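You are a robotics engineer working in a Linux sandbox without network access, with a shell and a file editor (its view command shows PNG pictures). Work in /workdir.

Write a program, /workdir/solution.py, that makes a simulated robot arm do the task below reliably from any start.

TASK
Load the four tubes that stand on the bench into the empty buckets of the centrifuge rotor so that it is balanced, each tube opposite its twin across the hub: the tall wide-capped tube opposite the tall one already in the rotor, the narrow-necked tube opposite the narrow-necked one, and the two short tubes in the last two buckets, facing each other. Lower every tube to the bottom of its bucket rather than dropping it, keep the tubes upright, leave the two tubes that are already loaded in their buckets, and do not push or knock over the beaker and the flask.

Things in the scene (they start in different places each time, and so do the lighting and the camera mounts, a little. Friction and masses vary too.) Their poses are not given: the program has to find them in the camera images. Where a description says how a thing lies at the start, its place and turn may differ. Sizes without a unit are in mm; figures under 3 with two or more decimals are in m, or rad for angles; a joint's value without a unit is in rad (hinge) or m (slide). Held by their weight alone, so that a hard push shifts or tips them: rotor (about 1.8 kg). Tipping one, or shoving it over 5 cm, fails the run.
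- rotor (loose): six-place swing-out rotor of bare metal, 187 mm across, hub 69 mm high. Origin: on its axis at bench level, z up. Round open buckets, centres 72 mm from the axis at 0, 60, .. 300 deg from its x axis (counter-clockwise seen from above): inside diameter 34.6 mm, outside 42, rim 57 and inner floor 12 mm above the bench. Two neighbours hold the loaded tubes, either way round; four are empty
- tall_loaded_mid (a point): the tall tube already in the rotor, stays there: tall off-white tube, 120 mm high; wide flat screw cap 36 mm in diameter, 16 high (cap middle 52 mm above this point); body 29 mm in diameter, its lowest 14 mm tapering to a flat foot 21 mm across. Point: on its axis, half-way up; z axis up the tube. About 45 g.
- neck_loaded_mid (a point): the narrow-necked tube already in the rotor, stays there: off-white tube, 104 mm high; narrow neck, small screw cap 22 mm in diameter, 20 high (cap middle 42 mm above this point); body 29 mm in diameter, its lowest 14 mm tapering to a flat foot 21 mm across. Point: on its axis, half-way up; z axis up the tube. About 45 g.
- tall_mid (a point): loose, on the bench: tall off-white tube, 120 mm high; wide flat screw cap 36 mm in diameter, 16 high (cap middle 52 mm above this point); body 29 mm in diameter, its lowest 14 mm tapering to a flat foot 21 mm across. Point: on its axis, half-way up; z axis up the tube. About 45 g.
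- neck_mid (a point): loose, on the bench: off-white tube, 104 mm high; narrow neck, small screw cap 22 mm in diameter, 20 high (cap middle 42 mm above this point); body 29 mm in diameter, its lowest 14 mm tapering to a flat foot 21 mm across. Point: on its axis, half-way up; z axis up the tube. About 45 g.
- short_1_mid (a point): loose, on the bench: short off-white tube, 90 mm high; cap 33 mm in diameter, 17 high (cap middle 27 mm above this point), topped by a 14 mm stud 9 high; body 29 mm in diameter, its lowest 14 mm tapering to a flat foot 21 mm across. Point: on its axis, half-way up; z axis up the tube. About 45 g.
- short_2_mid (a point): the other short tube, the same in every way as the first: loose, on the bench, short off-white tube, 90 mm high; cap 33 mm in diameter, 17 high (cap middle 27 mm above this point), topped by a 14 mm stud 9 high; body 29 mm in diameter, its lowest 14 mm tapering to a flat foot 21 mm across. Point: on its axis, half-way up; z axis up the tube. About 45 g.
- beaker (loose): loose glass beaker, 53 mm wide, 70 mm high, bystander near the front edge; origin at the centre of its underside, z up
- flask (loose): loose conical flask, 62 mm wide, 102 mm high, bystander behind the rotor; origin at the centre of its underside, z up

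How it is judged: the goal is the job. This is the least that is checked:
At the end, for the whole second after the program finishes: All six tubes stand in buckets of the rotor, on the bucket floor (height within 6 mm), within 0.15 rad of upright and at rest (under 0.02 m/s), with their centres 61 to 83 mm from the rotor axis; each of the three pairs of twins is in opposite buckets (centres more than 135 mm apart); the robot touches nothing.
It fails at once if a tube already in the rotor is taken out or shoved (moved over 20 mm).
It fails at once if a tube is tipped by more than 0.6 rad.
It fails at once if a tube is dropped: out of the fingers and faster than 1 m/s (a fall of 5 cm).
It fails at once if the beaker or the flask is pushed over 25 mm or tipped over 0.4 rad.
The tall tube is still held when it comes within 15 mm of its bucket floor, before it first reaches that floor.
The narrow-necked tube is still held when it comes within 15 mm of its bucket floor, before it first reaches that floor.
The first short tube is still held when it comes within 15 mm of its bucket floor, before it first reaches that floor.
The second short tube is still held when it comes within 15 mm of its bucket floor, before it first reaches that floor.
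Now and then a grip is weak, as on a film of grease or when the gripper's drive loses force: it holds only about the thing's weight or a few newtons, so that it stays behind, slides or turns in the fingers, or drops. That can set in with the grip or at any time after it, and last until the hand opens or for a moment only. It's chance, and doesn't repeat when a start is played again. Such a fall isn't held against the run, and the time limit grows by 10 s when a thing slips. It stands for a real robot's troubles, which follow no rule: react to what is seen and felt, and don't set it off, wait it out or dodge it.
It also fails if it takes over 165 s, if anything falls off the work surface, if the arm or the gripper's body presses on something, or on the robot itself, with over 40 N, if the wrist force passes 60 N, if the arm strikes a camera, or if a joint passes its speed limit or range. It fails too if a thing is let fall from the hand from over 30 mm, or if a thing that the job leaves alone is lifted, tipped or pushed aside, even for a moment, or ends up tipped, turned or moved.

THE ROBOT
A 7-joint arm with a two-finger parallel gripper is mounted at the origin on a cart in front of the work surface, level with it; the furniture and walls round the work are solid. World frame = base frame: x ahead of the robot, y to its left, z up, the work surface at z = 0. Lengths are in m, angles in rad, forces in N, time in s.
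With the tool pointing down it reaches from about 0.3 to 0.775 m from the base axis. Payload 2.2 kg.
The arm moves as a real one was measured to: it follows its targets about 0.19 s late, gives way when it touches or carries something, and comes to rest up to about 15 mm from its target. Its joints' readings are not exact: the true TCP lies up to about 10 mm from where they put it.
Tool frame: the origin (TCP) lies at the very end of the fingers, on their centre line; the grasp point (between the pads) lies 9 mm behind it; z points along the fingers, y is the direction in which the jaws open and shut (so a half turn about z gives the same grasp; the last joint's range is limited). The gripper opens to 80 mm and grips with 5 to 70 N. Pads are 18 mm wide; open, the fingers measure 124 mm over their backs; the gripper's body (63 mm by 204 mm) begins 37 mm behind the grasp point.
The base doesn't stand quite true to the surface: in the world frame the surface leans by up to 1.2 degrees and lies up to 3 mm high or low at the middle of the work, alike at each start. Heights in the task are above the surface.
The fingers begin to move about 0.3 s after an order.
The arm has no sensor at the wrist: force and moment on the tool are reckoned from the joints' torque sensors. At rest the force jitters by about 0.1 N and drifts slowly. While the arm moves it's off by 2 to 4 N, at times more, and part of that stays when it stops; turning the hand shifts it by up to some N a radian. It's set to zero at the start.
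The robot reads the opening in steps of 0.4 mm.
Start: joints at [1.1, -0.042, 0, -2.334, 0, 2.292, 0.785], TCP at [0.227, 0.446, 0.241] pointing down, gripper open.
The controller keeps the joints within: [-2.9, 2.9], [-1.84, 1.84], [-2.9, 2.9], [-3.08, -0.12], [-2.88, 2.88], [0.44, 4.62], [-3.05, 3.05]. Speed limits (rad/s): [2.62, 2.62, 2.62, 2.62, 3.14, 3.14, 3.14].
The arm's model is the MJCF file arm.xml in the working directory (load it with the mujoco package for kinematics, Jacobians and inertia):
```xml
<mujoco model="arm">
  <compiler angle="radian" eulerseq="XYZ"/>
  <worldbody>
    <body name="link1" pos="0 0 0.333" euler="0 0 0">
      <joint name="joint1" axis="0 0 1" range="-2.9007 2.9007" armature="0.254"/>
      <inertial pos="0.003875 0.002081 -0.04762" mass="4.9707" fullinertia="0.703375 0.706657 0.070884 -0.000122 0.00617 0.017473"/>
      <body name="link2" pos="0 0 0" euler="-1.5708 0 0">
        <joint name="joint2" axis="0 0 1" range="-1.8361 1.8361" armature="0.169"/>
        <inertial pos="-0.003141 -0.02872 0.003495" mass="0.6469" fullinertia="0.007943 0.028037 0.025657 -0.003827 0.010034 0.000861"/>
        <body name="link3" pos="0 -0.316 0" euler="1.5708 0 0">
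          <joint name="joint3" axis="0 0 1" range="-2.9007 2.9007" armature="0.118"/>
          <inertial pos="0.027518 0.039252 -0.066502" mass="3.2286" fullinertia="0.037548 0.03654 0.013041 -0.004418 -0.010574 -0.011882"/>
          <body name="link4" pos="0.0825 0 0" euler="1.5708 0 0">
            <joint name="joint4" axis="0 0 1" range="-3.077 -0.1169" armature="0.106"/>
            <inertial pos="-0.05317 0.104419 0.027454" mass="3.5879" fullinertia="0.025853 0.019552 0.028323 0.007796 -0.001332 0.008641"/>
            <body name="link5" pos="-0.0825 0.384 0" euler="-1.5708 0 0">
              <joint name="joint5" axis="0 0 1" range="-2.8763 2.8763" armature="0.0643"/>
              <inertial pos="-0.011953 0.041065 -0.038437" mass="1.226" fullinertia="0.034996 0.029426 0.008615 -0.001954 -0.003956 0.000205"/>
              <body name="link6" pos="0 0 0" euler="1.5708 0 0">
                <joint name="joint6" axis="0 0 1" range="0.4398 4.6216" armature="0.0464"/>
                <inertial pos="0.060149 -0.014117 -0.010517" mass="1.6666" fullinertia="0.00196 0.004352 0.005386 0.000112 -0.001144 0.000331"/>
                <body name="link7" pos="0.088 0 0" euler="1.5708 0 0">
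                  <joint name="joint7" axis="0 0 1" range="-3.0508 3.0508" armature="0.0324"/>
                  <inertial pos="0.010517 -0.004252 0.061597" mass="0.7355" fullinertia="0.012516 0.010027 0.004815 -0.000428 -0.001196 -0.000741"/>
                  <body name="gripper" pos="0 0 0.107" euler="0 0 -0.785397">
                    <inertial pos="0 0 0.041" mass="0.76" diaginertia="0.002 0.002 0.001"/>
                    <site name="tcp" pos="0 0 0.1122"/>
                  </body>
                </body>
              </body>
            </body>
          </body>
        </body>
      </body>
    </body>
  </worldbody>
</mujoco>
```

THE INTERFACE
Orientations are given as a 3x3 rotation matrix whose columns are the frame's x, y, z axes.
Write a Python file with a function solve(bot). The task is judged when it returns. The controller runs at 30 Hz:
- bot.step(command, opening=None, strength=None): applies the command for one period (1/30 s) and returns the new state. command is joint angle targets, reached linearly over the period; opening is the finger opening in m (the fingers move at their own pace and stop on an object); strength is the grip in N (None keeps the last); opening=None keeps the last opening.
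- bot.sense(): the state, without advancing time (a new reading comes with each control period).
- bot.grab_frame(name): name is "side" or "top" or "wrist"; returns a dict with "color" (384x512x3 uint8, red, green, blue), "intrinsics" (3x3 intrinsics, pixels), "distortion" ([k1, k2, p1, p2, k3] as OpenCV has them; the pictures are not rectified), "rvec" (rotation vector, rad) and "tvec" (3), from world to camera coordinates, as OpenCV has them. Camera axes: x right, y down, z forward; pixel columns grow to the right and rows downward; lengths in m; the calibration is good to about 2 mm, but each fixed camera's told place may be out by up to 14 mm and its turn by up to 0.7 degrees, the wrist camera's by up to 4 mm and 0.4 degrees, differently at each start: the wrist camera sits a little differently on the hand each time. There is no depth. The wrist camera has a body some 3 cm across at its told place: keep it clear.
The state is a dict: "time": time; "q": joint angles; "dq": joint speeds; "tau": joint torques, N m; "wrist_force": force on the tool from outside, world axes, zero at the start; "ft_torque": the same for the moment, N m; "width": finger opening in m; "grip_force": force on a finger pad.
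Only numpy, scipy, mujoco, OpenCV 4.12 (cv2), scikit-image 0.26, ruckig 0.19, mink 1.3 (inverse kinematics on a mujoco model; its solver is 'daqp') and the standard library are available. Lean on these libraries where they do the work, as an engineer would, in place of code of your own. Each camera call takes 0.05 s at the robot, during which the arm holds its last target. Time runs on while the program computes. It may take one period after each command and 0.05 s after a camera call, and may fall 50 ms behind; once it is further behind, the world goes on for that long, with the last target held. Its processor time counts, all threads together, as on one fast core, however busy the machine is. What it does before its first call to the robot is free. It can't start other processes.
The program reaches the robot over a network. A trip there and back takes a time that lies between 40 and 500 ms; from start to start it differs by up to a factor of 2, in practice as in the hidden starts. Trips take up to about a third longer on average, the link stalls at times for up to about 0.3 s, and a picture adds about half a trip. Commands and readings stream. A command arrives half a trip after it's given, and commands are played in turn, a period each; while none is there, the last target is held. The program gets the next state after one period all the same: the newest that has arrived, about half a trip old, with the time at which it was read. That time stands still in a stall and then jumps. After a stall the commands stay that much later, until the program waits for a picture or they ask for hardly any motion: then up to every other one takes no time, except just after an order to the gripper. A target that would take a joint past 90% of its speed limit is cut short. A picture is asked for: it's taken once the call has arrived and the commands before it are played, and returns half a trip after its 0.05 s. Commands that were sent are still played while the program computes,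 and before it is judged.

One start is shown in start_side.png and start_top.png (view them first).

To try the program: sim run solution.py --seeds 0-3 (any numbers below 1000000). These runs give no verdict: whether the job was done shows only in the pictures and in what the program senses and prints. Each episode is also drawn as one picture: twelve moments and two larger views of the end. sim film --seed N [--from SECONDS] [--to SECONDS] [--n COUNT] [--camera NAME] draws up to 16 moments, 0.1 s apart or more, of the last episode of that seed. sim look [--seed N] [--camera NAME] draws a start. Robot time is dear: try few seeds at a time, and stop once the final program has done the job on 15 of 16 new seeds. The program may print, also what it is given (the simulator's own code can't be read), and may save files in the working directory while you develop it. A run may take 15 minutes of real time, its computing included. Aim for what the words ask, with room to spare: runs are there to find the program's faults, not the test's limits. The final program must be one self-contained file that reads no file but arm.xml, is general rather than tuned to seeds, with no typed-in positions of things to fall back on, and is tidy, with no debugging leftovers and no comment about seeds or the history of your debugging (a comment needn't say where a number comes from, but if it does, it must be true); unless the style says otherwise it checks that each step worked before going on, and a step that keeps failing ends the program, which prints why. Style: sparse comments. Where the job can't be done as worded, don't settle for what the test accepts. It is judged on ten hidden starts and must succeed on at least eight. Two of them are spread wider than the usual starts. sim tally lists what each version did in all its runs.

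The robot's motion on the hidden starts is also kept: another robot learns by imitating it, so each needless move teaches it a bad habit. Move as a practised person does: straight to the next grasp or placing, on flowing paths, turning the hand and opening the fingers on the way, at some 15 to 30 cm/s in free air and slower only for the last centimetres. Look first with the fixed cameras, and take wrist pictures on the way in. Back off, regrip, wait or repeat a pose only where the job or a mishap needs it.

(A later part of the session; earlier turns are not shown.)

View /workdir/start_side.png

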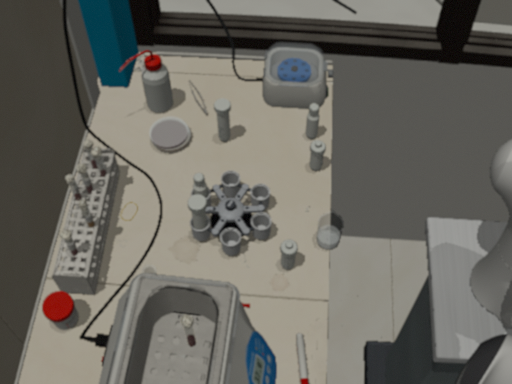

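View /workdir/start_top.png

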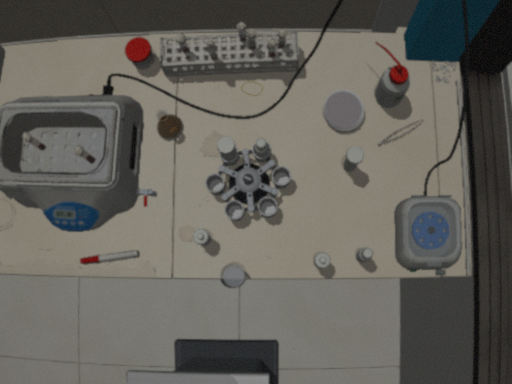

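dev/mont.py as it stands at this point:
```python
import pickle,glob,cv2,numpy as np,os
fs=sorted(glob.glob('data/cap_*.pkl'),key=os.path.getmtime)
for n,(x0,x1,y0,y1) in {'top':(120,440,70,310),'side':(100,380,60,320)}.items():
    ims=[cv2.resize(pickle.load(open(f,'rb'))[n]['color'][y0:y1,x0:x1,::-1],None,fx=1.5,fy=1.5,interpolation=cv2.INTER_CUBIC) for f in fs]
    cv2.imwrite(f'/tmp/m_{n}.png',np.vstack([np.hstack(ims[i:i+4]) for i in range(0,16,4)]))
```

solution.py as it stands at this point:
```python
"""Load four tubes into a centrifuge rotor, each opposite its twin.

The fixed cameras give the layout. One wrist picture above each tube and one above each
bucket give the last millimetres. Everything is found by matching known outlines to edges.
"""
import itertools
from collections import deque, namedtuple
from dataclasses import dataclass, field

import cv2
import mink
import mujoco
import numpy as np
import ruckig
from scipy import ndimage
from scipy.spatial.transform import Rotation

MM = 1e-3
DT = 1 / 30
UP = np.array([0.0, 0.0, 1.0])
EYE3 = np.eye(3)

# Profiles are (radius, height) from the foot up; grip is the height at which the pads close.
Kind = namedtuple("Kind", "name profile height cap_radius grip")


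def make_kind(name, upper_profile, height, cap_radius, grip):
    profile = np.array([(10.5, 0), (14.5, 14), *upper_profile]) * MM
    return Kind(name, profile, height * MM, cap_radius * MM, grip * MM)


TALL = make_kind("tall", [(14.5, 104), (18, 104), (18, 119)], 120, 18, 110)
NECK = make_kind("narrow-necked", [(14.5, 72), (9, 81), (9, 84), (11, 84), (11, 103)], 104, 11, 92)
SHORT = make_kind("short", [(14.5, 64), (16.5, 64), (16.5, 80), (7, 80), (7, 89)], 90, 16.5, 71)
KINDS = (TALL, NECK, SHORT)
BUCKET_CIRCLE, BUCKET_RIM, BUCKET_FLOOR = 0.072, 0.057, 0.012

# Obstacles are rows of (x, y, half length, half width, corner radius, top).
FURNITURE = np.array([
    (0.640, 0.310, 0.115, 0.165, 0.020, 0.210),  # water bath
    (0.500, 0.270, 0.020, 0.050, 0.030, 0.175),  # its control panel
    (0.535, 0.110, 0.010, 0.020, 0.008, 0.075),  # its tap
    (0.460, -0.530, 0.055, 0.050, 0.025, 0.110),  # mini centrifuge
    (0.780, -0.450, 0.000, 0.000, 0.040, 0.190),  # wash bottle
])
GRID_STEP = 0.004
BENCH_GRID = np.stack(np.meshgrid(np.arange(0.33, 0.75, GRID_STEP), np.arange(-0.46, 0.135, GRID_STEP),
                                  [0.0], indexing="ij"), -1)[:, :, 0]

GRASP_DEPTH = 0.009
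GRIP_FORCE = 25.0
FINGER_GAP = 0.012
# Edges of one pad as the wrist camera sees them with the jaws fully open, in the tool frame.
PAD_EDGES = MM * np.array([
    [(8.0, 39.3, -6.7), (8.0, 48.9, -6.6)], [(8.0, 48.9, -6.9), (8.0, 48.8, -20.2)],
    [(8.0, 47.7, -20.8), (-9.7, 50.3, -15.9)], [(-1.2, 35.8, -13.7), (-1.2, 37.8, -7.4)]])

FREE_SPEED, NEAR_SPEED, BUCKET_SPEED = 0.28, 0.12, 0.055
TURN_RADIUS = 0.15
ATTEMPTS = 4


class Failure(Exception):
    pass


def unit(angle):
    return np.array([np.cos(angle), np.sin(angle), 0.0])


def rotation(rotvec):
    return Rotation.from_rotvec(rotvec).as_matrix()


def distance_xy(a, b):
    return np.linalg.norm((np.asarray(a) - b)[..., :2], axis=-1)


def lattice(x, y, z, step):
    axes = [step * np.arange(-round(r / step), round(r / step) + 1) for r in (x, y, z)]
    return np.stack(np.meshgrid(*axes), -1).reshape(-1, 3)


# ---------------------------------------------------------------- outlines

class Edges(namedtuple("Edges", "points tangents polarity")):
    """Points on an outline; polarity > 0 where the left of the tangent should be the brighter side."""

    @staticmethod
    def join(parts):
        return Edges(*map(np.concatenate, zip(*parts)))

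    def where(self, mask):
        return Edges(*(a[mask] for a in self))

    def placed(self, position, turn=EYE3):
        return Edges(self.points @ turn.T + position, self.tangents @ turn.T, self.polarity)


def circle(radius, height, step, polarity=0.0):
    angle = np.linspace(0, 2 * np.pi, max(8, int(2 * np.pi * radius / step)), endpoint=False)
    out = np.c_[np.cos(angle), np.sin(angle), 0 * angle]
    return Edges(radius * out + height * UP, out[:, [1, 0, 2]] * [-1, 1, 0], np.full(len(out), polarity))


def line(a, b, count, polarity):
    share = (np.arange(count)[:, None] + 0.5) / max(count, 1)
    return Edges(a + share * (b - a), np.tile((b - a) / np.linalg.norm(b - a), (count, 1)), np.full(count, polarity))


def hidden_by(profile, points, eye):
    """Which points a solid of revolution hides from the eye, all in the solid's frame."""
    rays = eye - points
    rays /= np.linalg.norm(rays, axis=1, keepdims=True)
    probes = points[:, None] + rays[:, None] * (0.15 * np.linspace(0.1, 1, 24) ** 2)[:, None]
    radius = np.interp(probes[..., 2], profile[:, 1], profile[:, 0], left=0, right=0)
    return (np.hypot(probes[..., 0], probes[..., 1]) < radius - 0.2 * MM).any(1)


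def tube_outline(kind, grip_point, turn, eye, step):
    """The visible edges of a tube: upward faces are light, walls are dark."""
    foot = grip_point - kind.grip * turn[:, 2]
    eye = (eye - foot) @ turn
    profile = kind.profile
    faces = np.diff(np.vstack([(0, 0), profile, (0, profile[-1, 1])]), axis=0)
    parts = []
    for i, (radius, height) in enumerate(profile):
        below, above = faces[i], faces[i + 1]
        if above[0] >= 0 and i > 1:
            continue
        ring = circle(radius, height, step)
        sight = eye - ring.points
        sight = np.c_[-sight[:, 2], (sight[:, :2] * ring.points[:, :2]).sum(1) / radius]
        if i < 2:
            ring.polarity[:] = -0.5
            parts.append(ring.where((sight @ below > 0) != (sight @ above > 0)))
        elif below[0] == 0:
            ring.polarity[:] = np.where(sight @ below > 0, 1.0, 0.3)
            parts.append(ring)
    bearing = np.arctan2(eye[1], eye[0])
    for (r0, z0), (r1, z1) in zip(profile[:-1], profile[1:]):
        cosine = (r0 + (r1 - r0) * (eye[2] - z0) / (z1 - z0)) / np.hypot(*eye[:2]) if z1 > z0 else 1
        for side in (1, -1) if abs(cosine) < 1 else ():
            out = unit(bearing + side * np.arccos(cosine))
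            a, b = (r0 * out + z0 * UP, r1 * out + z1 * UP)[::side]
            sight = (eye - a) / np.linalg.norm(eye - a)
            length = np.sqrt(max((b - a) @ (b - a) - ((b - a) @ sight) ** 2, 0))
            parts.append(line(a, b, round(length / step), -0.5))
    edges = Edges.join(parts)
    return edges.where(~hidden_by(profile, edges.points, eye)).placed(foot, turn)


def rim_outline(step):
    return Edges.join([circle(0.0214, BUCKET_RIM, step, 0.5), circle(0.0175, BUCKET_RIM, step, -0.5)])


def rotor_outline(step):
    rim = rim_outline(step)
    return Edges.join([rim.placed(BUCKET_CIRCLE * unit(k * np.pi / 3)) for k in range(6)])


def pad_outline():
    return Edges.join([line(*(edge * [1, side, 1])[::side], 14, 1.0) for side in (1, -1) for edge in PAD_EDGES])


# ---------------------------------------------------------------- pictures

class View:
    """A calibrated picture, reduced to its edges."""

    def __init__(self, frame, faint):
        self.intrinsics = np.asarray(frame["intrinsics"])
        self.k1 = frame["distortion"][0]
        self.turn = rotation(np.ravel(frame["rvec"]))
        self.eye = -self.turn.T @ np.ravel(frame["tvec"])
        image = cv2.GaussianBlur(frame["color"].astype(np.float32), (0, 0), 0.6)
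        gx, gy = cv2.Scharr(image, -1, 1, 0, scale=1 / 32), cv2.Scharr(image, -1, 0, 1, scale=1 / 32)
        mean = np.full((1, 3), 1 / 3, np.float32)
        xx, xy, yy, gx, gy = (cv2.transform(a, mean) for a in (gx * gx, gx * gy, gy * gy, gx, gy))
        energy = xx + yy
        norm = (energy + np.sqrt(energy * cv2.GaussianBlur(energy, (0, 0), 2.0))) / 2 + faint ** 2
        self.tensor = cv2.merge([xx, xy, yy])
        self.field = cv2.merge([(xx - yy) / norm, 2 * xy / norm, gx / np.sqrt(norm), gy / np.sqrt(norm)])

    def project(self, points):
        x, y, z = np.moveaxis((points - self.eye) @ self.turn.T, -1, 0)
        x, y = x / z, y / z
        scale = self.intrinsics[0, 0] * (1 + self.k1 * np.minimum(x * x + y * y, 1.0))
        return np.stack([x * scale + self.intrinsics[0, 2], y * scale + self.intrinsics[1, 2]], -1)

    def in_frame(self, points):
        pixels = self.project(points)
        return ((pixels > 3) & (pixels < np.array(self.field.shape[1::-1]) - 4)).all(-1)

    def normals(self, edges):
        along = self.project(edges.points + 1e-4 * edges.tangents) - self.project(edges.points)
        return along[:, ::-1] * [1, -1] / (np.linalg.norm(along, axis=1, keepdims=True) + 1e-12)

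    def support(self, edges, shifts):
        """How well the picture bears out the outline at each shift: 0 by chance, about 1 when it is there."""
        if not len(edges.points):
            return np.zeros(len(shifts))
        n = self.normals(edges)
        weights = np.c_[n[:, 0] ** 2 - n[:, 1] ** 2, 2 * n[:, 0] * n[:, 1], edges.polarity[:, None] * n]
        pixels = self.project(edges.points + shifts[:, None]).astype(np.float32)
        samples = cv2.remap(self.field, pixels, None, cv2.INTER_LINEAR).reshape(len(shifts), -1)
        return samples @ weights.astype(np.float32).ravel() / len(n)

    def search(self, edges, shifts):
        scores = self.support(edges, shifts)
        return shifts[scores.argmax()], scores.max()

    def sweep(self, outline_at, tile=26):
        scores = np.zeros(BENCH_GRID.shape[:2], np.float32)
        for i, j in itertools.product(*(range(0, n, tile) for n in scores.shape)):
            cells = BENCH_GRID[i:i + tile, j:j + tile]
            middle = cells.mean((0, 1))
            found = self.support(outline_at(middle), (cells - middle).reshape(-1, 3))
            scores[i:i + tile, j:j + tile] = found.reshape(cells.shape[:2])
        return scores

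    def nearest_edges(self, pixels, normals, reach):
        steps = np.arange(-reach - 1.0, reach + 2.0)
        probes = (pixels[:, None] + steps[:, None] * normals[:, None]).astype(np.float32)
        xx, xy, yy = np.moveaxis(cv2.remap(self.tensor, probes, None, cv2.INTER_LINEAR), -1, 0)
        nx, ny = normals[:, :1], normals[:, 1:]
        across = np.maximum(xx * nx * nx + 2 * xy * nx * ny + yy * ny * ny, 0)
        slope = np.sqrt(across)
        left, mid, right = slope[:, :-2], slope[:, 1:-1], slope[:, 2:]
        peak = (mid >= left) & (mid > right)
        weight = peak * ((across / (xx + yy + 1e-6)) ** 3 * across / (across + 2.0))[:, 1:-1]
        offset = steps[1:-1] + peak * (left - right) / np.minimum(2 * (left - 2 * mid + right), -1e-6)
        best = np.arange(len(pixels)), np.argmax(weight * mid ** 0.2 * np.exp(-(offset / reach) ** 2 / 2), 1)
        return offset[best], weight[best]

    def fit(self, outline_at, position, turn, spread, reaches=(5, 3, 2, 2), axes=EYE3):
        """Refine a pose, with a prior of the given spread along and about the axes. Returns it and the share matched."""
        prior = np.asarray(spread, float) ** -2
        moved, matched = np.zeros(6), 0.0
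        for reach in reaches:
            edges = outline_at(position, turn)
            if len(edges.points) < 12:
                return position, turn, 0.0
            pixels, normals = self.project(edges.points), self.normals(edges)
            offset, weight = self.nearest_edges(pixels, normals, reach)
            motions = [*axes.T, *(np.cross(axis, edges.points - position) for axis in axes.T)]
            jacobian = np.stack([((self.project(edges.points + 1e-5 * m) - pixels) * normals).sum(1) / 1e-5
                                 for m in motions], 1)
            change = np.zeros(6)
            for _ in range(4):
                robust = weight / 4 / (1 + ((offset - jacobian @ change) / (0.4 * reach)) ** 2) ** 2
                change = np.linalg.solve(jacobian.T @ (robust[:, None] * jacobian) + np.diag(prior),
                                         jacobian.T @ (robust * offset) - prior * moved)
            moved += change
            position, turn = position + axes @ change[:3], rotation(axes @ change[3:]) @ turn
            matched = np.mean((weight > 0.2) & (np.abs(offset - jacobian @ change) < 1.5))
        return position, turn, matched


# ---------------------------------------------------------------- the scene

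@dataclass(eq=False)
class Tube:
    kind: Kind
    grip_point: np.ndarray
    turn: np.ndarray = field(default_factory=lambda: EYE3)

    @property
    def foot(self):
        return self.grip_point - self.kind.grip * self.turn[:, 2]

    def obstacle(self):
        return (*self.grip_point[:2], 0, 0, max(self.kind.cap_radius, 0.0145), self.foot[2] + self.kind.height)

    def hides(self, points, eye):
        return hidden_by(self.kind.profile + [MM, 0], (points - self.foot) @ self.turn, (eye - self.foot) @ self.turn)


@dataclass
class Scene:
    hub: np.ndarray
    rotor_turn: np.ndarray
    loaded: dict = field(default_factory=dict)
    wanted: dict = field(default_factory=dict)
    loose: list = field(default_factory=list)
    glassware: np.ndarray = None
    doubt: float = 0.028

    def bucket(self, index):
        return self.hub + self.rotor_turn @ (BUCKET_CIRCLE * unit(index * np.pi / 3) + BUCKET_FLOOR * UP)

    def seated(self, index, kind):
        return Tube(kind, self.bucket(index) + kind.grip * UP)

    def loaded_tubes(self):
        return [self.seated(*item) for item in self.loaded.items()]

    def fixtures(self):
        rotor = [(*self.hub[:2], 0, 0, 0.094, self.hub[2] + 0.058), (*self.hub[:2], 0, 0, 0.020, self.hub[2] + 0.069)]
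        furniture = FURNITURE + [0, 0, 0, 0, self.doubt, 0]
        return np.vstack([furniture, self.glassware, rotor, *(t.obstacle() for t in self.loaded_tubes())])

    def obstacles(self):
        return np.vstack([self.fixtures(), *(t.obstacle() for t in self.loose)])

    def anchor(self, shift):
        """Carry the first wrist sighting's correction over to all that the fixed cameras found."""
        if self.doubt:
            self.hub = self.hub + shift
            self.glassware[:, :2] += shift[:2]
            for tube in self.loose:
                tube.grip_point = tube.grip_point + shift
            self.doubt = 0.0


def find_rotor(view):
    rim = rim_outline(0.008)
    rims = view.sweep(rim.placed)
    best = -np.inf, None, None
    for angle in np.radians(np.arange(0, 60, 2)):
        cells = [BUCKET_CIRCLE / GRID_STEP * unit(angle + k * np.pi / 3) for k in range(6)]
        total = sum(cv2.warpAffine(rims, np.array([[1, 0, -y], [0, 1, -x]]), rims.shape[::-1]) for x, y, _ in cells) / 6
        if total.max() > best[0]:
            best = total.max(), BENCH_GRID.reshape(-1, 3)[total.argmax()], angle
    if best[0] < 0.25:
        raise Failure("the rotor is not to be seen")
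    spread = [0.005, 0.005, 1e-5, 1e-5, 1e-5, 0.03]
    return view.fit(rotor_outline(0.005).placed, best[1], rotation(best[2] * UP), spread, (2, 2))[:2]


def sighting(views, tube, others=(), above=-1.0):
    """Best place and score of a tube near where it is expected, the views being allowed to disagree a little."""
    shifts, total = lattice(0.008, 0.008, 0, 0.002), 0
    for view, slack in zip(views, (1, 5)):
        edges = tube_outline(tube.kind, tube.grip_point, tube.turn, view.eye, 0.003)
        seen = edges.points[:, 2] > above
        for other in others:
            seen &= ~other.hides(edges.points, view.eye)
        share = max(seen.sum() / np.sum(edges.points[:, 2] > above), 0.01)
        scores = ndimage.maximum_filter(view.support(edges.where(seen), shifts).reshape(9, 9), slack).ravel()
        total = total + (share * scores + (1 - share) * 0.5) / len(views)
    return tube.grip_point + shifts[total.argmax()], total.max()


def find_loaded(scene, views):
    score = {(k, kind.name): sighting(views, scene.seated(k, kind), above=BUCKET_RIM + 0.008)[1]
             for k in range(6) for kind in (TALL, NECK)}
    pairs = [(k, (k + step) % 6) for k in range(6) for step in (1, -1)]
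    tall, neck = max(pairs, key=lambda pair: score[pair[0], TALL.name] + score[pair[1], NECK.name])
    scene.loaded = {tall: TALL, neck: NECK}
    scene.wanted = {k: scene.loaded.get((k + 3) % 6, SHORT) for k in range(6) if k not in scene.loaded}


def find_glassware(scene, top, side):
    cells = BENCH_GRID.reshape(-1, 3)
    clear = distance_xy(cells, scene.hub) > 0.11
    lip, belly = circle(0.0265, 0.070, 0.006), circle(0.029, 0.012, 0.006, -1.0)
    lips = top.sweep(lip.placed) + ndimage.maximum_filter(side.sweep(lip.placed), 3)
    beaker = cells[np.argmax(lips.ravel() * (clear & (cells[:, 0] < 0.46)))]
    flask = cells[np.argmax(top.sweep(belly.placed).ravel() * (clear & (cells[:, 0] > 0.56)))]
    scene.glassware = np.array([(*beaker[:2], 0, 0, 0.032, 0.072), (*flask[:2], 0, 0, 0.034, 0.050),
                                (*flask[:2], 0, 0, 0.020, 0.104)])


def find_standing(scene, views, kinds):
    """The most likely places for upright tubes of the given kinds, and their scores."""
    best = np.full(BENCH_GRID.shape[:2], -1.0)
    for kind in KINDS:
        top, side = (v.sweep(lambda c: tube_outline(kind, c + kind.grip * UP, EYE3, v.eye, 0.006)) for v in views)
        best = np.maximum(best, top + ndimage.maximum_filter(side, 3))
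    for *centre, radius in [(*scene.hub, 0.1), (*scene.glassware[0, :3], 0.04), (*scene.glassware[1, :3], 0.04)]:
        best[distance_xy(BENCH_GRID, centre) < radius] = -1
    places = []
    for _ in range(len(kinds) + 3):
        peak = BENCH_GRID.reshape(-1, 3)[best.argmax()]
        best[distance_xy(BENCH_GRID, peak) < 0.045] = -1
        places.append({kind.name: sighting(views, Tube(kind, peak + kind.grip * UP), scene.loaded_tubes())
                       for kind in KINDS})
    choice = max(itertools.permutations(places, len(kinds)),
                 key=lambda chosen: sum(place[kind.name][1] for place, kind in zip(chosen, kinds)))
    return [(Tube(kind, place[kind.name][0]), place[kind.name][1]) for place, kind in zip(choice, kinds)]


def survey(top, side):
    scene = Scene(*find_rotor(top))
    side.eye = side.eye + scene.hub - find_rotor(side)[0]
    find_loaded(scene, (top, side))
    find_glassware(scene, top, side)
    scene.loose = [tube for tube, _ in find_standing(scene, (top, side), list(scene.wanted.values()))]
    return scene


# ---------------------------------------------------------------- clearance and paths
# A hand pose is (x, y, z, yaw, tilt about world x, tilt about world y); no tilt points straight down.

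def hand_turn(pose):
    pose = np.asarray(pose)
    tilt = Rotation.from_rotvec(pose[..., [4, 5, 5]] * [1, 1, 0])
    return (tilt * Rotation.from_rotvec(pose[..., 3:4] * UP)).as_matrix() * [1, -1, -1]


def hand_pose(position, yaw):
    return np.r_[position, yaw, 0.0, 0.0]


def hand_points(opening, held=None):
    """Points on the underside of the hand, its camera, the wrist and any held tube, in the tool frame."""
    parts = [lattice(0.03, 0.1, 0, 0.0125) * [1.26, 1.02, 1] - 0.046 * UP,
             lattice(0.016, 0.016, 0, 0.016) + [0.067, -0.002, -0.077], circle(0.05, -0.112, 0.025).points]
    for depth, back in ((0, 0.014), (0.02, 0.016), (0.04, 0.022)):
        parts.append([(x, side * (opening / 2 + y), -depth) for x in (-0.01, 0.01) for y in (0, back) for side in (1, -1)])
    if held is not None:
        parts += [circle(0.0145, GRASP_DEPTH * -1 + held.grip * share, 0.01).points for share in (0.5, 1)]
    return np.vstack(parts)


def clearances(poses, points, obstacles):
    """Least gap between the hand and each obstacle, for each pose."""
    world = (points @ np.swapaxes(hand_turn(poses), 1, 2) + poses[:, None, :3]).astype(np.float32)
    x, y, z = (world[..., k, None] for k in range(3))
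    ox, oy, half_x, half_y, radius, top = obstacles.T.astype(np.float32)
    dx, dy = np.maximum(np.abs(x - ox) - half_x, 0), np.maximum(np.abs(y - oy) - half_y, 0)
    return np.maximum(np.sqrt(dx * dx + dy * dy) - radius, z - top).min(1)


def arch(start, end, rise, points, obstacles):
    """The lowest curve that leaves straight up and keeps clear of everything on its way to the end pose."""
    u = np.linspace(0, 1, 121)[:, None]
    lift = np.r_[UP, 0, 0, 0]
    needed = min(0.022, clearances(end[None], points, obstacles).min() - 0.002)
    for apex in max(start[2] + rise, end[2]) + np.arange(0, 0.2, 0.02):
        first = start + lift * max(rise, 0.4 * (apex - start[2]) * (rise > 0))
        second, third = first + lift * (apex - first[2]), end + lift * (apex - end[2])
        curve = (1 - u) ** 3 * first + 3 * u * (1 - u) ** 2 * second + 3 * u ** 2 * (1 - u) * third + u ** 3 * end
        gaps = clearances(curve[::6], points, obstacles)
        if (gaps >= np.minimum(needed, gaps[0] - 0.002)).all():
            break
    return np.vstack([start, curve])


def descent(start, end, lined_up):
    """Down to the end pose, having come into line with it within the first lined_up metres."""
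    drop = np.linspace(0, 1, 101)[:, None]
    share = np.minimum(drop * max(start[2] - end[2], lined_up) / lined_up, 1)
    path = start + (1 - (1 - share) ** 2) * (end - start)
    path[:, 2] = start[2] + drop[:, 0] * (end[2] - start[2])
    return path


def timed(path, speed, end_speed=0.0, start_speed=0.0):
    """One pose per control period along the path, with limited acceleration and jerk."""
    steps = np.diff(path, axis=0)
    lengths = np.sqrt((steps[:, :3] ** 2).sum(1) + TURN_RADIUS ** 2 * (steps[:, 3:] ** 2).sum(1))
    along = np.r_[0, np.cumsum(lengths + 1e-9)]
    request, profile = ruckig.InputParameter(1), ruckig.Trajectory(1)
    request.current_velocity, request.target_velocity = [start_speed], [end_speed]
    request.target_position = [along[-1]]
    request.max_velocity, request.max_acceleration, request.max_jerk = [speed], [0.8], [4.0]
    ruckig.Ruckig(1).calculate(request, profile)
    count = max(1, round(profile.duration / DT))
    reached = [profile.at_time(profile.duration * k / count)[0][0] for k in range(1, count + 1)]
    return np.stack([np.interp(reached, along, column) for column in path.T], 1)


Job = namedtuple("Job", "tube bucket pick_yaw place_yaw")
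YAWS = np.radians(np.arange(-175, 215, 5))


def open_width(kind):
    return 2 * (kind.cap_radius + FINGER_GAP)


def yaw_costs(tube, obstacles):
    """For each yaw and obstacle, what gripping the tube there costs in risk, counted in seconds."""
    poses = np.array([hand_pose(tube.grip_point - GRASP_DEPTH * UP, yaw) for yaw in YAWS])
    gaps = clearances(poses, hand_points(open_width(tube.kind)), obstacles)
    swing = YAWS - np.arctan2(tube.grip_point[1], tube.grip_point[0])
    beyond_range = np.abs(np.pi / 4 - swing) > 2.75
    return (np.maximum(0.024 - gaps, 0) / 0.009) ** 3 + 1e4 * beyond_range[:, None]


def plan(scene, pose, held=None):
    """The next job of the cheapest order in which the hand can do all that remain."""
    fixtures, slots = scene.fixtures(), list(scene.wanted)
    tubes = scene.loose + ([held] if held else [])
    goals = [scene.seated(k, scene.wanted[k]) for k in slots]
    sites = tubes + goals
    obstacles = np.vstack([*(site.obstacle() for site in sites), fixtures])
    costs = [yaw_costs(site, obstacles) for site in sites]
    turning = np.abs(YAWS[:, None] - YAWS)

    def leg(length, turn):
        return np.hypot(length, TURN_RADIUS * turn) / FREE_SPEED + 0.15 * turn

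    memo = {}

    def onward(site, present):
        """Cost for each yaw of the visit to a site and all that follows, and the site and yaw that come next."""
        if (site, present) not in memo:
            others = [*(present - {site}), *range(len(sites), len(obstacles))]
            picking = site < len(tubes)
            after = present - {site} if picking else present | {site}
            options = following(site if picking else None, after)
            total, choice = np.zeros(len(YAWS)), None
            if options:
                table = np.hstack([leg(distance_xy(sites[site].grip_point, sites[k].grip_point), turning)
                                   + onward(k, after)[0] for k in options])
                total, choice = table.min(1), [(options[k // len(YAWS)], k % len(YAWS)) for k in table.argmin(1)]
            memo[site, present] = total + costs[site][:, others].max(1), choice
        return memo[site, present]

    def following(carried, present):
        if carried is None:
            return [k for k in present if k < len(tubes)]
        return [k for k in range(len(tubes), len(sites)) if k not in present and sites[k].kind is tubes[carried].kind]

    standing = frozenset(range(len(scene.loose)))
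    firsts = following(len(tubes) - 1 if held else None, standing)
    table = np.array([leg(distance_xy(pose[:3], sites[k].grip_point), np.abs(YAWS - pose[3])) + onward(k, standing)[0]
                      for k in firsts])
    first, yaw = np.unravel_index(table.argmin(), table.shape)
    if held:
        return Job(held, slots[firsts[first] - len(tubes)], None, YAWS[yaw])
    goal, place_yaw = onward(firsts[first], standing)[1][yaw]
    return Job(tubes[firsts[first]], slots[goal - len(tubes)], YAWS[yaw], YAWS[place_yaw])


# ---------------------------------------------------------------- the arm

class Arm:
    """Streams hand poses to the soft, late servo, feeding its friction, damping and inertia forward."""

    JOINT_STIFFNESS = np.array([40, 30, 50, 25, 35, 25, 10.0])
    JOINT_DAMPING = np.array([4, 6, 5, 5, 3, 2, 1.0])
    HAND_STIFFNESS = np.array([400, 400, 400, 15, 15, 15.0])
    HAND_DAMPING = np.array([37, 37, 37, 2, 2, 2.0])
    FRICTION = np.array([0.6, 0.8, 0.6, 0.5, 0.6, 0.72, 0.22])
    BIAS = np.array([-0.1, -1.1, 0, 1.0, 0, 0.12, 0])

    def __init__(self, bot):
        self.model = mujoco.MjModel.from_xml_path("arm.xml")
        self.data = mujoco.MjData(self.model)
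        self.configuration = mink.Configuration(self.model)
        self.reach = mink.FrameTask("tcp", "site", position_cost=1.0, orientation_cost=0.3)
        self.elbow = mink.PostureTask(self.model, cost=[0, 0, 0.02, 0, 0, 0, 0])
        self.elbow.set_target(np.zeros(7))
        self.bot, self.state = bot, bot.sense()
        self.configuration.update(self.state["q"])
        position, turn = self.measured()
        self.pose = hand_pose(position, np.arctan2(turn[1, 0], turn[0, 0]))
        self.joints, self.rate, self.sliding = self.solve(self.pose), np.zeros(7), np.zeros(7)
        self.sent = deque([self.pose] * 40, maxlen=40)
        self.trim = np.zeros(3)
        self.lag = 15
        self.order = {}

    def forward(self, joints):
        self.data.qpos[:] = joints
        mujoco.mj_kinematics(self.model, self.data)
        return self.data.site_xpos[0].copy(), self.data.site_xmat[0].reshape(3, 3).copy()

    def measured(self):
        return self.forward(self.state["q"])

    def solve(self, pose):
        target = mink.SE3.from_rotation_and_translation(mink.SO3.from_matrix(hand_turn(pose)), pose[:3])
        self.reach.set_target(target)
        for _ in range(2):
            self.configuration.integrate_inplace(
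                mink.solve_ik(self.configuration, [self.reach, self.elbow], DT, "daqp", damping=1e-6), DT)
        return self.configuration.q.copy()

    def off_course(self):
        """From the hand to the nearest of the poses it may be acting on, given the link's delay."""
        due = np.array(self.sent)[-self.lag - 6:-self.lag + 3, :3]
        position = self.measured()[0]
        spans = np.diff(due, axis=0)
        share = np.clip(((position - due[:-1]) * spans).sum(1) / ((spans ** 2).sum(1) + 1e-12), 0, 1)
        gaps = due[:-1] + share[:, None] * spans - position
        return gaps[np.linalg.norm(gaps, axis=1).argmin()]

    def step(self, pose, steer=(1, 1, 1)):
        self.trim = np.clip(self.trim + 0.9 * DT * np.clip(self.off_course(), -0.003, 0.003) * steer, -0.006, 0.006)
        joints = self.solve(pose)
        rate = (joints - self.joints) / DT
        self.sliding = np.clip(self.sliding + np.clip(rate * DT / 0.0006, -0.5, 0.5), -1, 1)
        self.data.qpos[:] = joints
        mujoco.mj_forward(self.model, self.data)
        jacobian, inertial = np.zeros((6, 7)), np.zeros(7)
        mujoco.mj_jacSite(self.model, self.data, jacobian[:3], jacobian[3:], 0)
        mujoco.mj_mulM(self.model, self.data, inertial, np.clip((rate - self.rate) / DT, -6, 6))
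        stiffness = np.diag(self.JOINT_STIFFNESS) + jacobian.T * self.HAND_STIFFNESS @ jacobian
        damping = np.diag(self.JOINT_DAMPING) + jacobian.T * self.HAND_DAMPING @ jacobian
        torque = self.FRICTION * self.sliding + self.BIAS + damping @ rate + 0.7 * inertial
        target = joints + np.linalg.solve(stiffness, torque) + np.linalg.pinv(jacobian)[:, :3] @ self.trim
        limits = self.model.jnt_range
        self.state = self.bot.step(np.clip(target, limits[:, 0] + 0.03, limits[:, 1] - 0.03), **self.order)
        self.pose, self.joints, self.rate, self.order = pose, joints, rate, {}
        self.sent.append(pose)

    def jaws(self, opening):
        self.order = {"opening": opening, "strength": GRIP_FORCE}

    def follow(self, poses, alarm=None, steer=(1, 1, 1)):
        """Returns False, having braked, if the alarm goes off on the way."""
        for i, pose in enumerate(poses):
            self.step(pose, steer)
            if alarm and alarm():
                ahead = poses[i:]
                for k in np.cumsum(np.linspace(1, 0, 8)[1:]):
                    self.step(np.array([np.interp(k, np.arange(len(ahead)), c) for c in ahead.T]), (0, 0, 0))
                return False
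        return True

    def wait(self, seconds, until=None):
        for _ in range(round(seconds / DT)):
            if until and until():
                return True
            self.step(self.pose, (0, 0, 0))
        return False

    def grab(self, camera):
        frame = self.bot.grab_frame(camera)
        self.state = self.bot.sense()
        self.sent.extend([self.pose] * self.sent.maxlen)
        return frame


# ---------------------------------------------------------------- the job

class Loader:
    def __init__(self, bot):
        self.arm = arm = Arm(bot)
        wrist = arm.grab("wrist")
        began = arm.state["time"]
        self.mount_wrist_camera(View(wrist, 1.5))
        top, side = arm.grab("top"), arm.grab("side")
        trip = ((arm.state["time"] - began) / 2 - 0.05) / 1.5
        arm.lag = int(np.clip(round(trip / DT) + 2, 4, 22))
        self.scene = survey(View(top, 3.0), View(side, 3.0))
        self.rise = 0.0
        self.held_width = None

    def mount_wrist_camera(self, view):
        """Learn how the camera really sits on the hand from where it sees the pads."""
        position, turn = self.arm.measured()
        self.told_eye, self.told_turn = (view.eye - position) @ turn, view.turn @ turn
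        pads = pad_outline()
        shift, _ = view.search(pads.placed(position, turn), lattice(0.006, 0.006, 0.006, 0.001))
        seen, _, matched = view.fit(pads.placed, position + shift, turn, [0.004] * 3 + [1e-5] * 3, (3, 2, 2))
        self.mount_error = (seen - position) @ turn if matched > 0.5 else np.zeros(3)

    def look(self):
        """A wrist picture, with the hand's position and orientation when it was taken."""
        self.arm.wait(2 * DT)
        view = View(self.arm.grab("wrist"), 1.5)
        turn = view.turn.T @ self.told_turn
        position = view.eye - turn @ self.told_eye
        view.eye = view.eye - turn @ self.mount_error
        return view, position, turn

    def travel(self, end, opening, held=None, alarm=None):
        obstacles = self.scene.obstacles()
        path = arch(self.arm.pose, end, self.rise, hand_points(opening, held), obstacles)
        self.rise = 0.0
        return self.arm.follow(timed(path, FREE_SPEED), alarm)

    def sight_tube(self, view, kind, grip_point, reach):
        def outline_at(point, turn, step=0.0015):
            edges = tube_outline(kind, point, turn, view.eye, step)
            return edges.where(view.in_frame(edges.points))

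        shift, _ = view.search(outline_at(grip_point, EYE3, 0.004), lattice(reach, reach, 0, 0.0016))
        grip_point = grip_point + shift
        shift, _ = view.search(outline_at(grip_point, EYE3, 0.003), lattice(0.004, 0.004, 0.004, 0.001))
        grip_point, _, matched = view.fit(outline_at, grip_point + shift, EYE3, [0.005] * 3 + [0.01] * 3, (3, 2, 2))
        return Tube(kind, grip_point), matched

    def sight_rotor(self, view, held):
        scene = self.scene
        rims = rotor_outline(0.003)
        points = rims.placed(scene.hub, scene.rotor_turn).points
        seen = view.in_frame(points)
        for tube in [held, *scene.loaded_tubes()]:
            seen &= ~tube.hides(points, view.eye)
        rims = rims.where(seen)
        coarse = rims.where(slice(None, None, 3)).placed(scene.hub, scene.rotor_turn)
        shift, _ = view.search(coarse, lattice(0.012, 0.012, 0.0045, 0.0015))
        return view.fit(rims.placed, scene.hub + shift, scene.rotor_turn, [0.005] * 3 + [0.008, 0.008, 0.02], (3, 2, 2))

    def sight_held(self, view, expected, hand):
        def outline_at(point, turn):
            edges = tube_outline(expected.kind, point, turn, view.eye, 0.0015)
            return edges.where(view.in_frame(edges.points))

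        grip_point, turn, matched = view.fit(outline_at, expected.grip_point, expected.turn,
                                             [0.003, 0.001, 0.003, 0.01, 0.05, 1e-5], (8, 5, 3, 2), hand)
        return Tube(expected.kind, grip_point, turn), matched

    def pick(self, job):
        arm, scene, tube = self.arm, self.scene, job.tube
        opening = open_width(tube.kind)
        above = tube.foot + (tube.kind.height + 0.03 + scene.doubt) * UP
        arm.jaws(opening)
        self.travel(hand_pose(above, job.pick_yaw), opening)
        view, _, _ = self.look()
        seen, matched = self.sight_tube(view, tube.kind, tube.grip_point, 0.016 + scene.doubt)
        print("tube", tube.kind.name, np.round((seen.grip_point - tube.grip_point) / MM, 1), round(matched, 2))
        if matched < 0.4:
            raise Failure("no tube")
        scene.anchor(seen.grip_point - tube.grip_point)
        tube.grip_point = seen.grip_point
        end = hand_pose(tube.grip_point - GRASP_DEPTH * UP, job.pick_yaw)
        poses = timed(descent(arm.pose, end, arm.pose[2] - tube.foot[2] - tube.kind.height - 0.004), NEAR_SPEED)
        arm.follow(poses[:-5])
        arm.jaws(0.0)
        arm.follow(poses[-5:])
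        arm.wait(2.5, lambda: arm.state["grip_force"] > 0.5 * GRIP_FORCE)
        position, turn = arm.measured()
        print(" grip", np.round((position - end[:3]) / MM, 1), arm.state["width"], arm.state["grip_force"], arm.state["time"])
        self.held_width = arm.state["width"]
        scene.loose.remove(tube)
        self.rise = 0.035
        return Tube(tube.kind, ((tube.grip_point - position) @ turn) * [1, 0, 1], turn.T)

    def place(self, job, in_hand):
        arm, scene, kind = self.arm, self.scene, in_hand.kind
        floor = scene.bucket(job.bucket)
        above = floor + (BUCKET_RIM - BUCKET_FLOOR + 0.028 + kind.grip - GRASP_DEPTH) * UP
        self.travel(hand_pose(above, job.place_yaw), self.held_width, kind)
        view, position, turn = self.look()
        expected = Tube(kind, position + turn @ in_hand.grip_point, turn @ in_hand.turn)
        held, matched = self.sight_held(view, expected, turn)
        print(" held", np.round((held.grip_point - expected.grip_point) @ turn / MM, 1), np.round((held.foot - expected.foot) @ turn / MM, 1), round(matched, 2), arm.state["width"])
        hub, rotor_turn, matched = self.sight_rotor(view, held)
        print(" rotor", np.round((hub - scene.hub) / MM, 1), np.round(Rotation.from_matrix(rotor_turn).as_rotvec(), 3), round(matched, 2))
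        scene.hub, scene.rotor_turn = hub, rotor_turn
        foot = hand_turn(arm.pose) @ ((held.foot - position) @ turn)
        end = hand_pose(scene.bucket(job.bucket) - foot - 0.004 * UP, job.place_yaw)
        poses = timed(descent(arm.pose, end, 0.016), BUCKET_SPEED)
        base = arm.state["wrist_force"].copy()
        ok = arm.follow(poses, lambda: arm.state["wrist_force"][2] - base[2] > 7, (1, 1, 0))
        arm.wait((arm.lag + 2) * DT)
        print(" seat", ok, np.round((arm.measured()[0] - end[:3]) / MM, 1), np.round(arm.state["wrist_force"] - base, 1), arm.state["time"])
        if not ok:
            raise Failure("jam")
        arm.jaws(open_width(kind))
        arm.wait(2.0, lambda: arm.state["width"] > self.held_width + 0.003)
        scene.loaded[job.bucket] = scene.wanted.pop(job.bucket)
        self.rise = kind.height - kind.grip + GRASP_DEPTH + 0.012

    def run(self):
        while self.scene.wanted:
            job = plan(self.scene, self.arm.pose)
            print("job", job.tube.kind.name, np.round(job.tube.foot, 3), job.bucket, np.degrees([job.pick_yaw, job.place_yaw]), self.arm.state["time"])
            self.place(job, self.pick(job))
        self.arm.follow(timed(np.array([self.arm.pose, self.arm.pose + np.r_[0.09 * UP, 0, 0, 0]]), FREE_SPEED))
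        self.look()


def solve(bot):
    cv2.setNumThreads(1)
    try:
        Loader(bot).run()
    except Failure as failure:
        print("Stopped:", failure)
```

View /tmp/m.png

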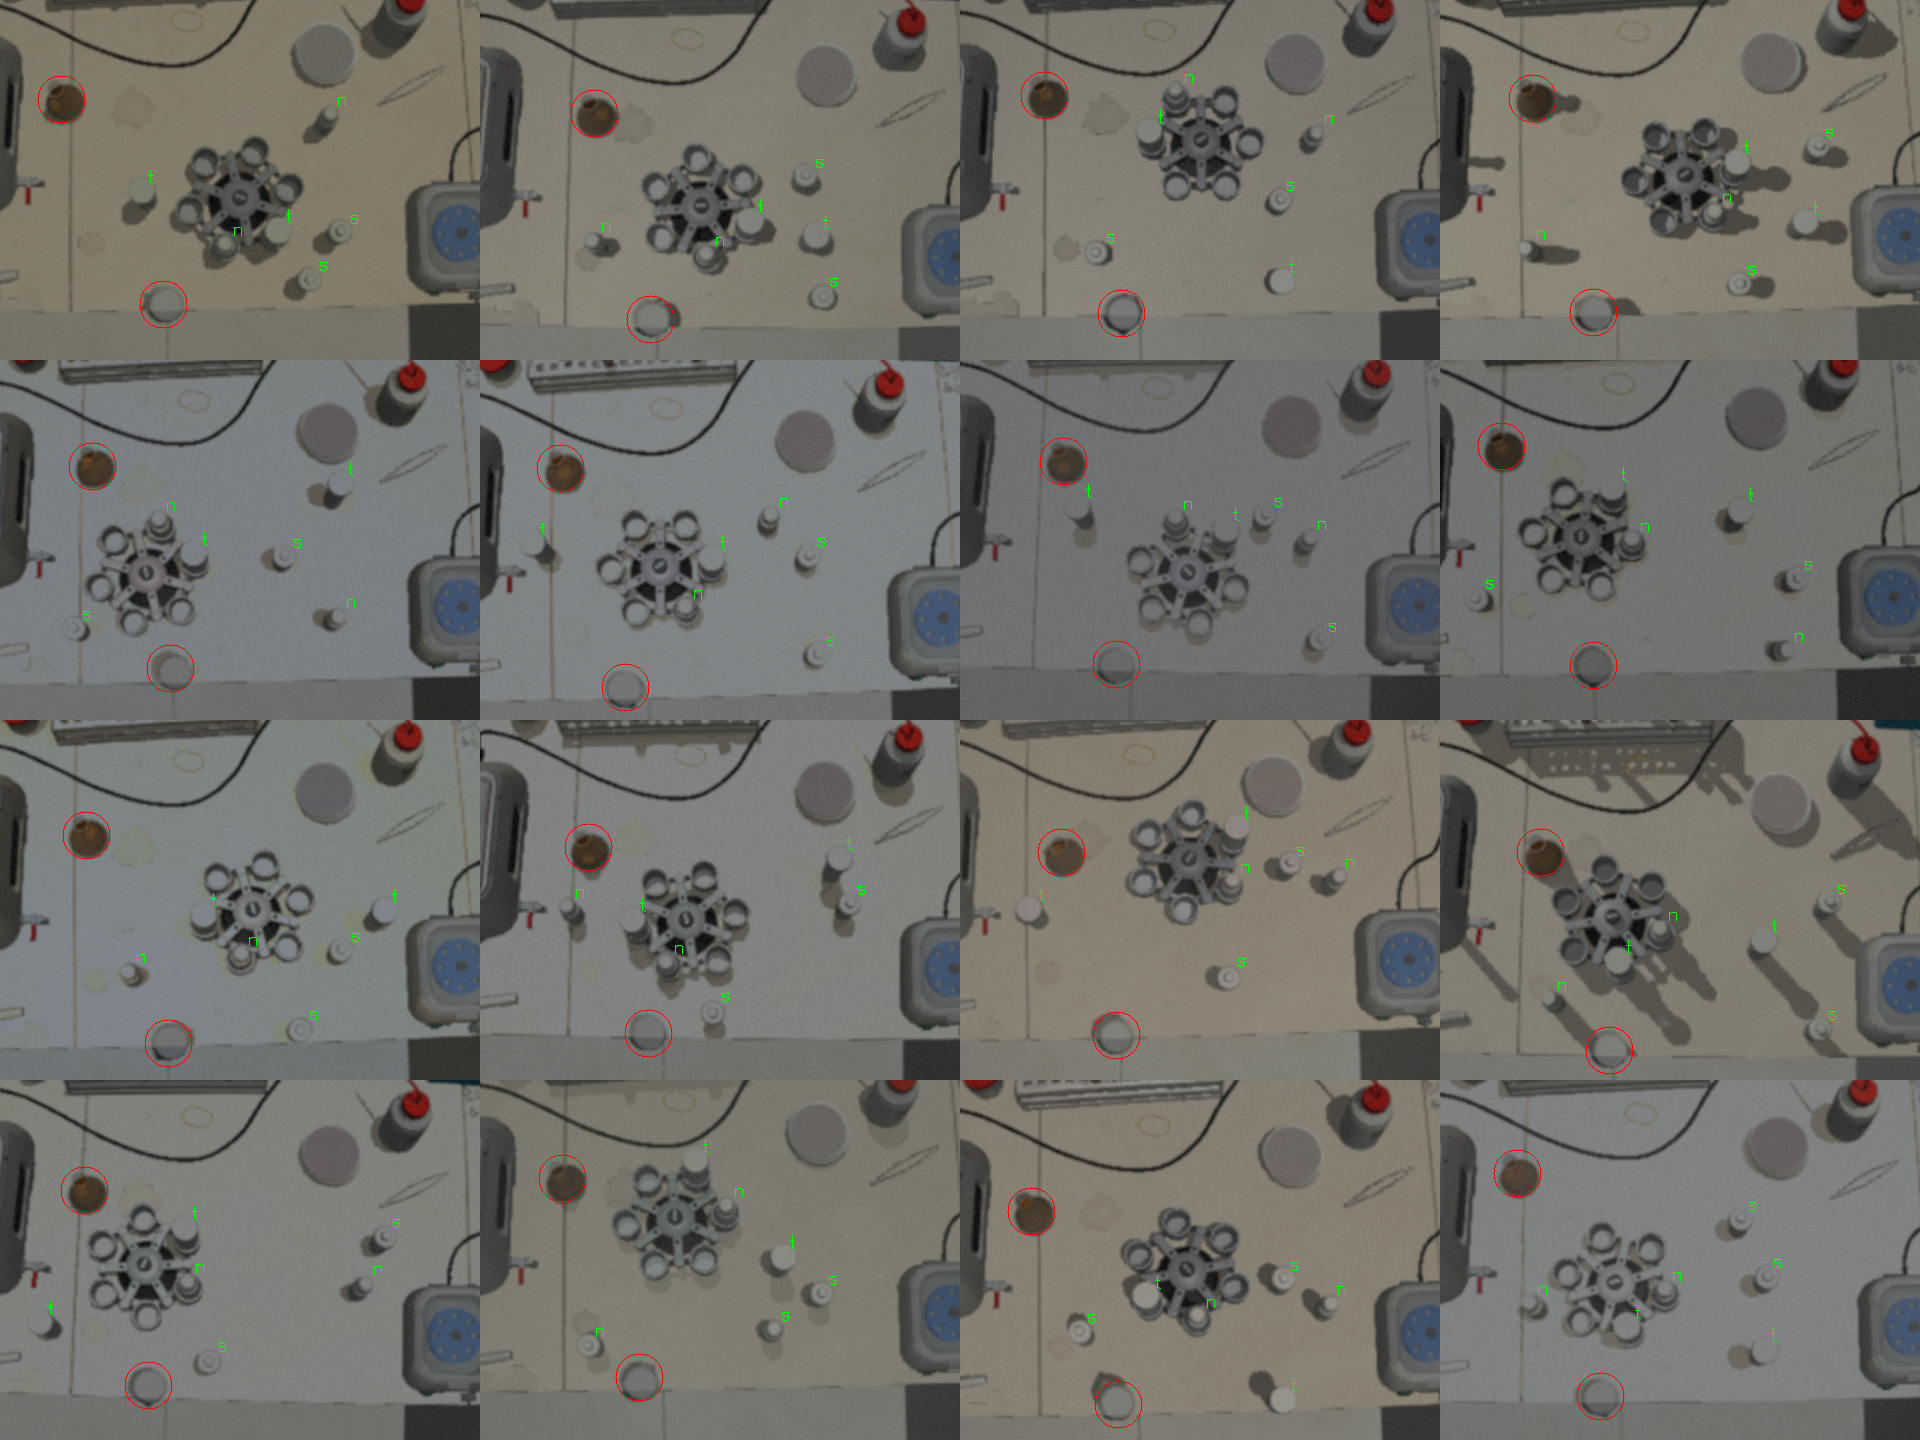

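```bash
cd /workdir; cat > dev/t5.py <<'E'
import sys,time,pickle,glob,os,inspect;sys.path.insert(0,'.')
import solution as S
from solution import *
np.set_printoptions(precision=2,suppress=True,linewidth=170)
fs=sorted(glob.glob('data/cap_*.pkl'),key=os.path.getmtime)
data=[]
for f in fs:
    D=pickle.load(open(f,'rb'));V=[View(D[n],3.) for n in ('top','side')];sc=survey(*V)
    L=[(t.kind,t.foot) for t in sc.loose if t.kind is not TALL]
    if '9904ef' in f: L=[(NECK if abs(p[1]+.235)<.02 else SHORT,p) for k,p in L]
    data.append((D,V[1].eye,sc,L))
src=inspect.getsource(S.tube_outline)
def test(tag,src=src,faint=3.,slack=5):
    exec(src,S.__dict__);exec(sg.replace('(1, 5)',f'(1, {slack})'),S.__dict__);M=[];LM=[];A=[]
    for D,eye,sc,L in data:
        V=[View(D[n],faint) for n in ('top','side')];V[1].eye=eye
        s=[(k is NECK,[S.sighting(V,Tube(kk,p+kk.grip*UP),sc.loaded_tubes())[1] for kk in (NECK,SHORT)]) for k,p in L]
        d=[(n,a-b) for n,(a,b) in s];M.append([x for n,x in d if n][0]-max(x for n,x in d if not n));A.append(min(max(x) for n,x in s))
        ls={(k,kind.name):S.sighting(V,sc.seated(k,kind),above=.065)[1] for k in range(6) for kind in (TALL,NECK)}
        pr={(k,(k+s)%6):ls[k,TALL.name]+ls[(k+s)%6,NECK.name] for k in range(6) for s in (1,-1)};tr=pr.pop(tuple(sc.loaded));LM.append(tr-max(pr.values()))
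    print(tag,np.sort(M)[:5],np.mean(M).round(2),'loaded',np.sort(LM)[:4],np.sort(A)[:3])
sg=inspect.getsource(S.sighting)
test('base');test('slack3',slack=3);test('f6',faint=6.)
s2=src.replace("""        if above[0] >= 0 and i > 1:
            continue
""","").replace("""        elif below[0] == 0:""","""        elif above[0] >= 0:
            if (below[1] == 0 and below[0] < 0) or (above[0] == 0 and below[0] > 0 and radius < 0.012):
                ring.polarity[:] = -1.0
                parts.append(ring.where(sight @ above > 0))
        elif below[0] == 0:""")
for f in (3.,5.,8.):
  for sl in (3,5): test(f'base-ring f{f} s{sl}',s2,f,sl)
s3=s2.replace('1.0, 0.3','1.5, 0.3').replace('-1.0','-1.5')
for f in (3.,5.): test(f'strong f{f}',s3,f,3)
E
python dev/t5.py
```

```text
base [-0.02  0.04  0.08  0.11  0.12] 0.14 loaded [0.11 0.2  0.21 0.25] [0.58 0.68 0.71]
slack3 [0.02 0.05 0.06 0.11 0.13] 0.16 loaded [0.12 0.26 0.29 0.3 ] [0.58 0.61 0.68]
f6 [-0.01  0.05  0.11  0.11  0.12] 0.14 loaded [0.1  0.18 0.22 0.23] [0.49 0.57 0.59]
base-ring f3.0 s3 [0.11 0.11 0.12 0.14 0.14] 0.19 loaded [0.28 0.34 0.39 0.39] [0.62 0.65 0.67]
base-ring f3.0 s5 [0.08 0.11 0.13 0.13 0.14] 0.19 loaded [0.28 0.31 0.34 0.34] [0.62 0.67 0.71]
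base-ring f5.0 s3 [0.12 0.13 0.13 0.14 0.15] 0.2 loaded [0.26 0.33 0.36 0.39] [0.56 0.58 0.58]
base-ring f5.0 s5 [0.12 0.12 0.12 0.13 0.13] 0.19 loaded [0.26 0.29 0.31 0.34] [0.56 0.58 0.66]
base-ring f8.0 s3 [0.1  0.13 0.14 0.15 0.16] 0.2 loaded [0.23 0.32 0.32 0.33] [0.46 0.49 0.49]
base-ring f8.0 s5 [0.1  0.13 0.13 0.15 0.15] 0.19 loaded [0.23 0.27 0.29 0.33] [0.46 0.49 0.56]
strong f3.0 [0.16 0.17 0.17 0.19 0.21] 0.26 loaded [0.37 0.46 0.47 0.49] [0.7  0.72 0.72]
strong f5.0 [0.15 0.19 0.19 0.2  0.21] 0.27 loaded [0.35 0.43 0.44 0.45] [0.63 0.65 0.66]
```

```bash
cd /workdir; python - <<'E'
s=open('solution.py').read()
a=s.index("        below, above = faces[i], faces[i + 1]");b=s.index("    bearing = np.arctan2")
s=s[:a]+'''        below, above = faces[i], faces[i + 1]
        ring = circle(radius, height, step)
        sight = eye - ring.points
        sight = np.c_[-sight[:, 2], (sight[:, :2] * ring.points[:, :2]).sum(1) / radius]
        sees_below, sees_above = sight @ below > 0, sight @ above > 0
        if i < 2:
            ring.polarity[:] = -0.5
            parts.append(ring.where(sees_below != sees_above))
        elif below[0] == 0 and above[0] < 0:
            ring.polarity[:] = np.where(sees_below, 1.5, 0.3)
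            parts.append(ring)
        elif below[1] == 0 and radius < BODY_RADIUS:
            ring.polarity[:] = -1.5
            parts.append(ring.where(sees_above))
'''+s[b:]
s=s.replace("(1, 5)","(1, 3)").replace("View(top, 3.0), View(side, 3.0)","View(top, 4.0), View(side, 4.0)")
s=s.replace("BUCKET_CIRCLE, BUCKET_RIM,","BODY_RADIUS = 0.0145\nBUCKET_CIRCLE, BUCKET_RIM,").replace("cap_radius, 0.0145)","cap_radius, BODY_RADIUS)").replace("circle(0.0145, GRASP_DEPTH * -1 + held.grip * share,","circle(BODY_RADIUS, held.grip * share - GRASP_DEPTH,")
open('solution.py','w').write(s)
E
cat > dev/rec_tail.py <<'E'


_solve = solve
def solve(bot):
    import pickle, hashlib, traceback
    log = dict(steps=[], frames=[], fits=[])
    class Spy:
        def sense(s): return bot.sense()
        def step(s, q, **k):
            st = bot.step(q, **k); log['steps'].append([q, k, st, None, None]); return st
        def grab_frame(s, n):
            f = bot.grab_frame(n); log['frames'].append((n, f, len(log['steps']), bot.sense())); return f
    step, fit = Arm.step, View.fit
    def spy_step(s, pose, *a, **k):
        step(s, pose, *a, **k); log['steps'][-1][3:] = pose, (s.trim.copy(), s.lag)
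    def spy_fit(s, outline_at, position, turn, *a, **k):
        r = fit(s, outline_at, position, turn, *a, **k)
        log['fits'].append((len(log['frames']) - 1, s.eye, position, turn, r, outline_at.__name__, s.project(outline_at(r[0], r[1]).points) if False else None, outline_at)); return r
    Arm.step, View.fit = spy_step, spy_fit
    keep = []
    init = View.__init__
    def spy_init(s, *a, **k):
        init(s, *a, **k); keep.append(s)
    try:
        _solve(Spy())
    except BaseException:
        traceback.print_exc()
    finally:
        Arm.step, View.fit = step, fit
        log['fits'] = [(*f[:6], tuple(f[7](*f[4][:2]))) for f in log['fits']]
        h = hashlib.md5(log['frames'][0][1]['color'].tobytes()).hexdigest()[:6]
        pickle.dump(log, open(f'/workdir/data/run_{h}.pkl', 'wb')); print('LOG', h)
E
cat > dev/go.sh <<'E'
cd /workdir; cat solution.py $2 dev/rec_tail.py > dev/rec.py; sim run dev/rec.py --seeds $1 2>&1 | tee -a data/all.log
E
bash dev/go.sh 2
```

```text
seed 2: ran (45.0 s, 0.48 s of it while the program computed)
  peaks (forces smoothed over 0.04 s; joint_speed as a share of its limit): {'wrist_N': 9.79, 'joint_speed': 0.47}
  printed:
    job narrow-necked [0.466 0.034 0.   ] 0 [-100.  -65.] 1.6417
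    tube narrow-necked [-9.7 -3.6  2.8] 0.87
     grip [-0.7  1.1 -0.6] 0.02145 25.25961935520172 7.6833
     held [-0.6  0.2 -1.3] [-0.4 -0.2 -1.3] 0.73 0.02145
     rotor [-2.3 -8.7  5.3] [ 0.001 -0.002  0.581] 0.64
     seat True [-0.9 -0.1 -0.3] [ 1.  -0.   0.5] 12.1917
    job short [ 0.4   -0.264  0.003] 2 [-30. -55.] 13.0
    tube short [-6.9 -4.6 -1.1] 0.77
     grip [ 1.   2.2 -1.2] 0.032369999999999996 25.013604799387394 17.0917
     held [-0.5  0.1  2.2] [0.7 0.  2.2] 0.69 0.032369999999999996
     rotor [-1.4  2.6 -1.6] [ 0.002 -0.002  0.58 ] 0.5
     seat True [-0.1 -0.4  3.2] [-0.1 -1.   1.9] 21.5083
    job tall [ 0.48  -0.356  0.003] 1 [-5. 20.] 22.3
    tube tall [-7.7 -6.7  1.3] 0.92
     grip [-0.1  0.8 -2.8] 0.03549 25.034362971782684 26.2083
     held [ 0.3  0.2 -0.2] [ 0.8  0.9 -0.2] 0.82 0.03549
     rotor [ 1.4 -2.6  4.2] [ 0.001 -0.002  0.58 ] 0.62
     seat True [ 0.2 -0.6 -1.3] [-0.5  0.6 -0.7] 31.1417
    job short [ 0.592 -0.386  0.003] 5 [55. 65.] 31.9417
    tube short [ -6.3 -11.   -2.6] 0.83
     grip [-0.6  0.2 -0.6] 0.032369999999999996 25.000289976596832 36.2667
     held [ 1.9  0.1 -2.3] [ 1.7  0.2 -2.3] 0.76 0.032369999999999996
     rotor [-0.  -2.5 -2.3] [-0.001 -0.003  0.576] 0.55
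     seat True [-1.3 -0.2 -0.6] [ 0.4 -2.  -0.2] 41.075
    LOG 5fdf43
seed 2 drawn, picture: /workdir/pics/film_18_2.png
1 run
```

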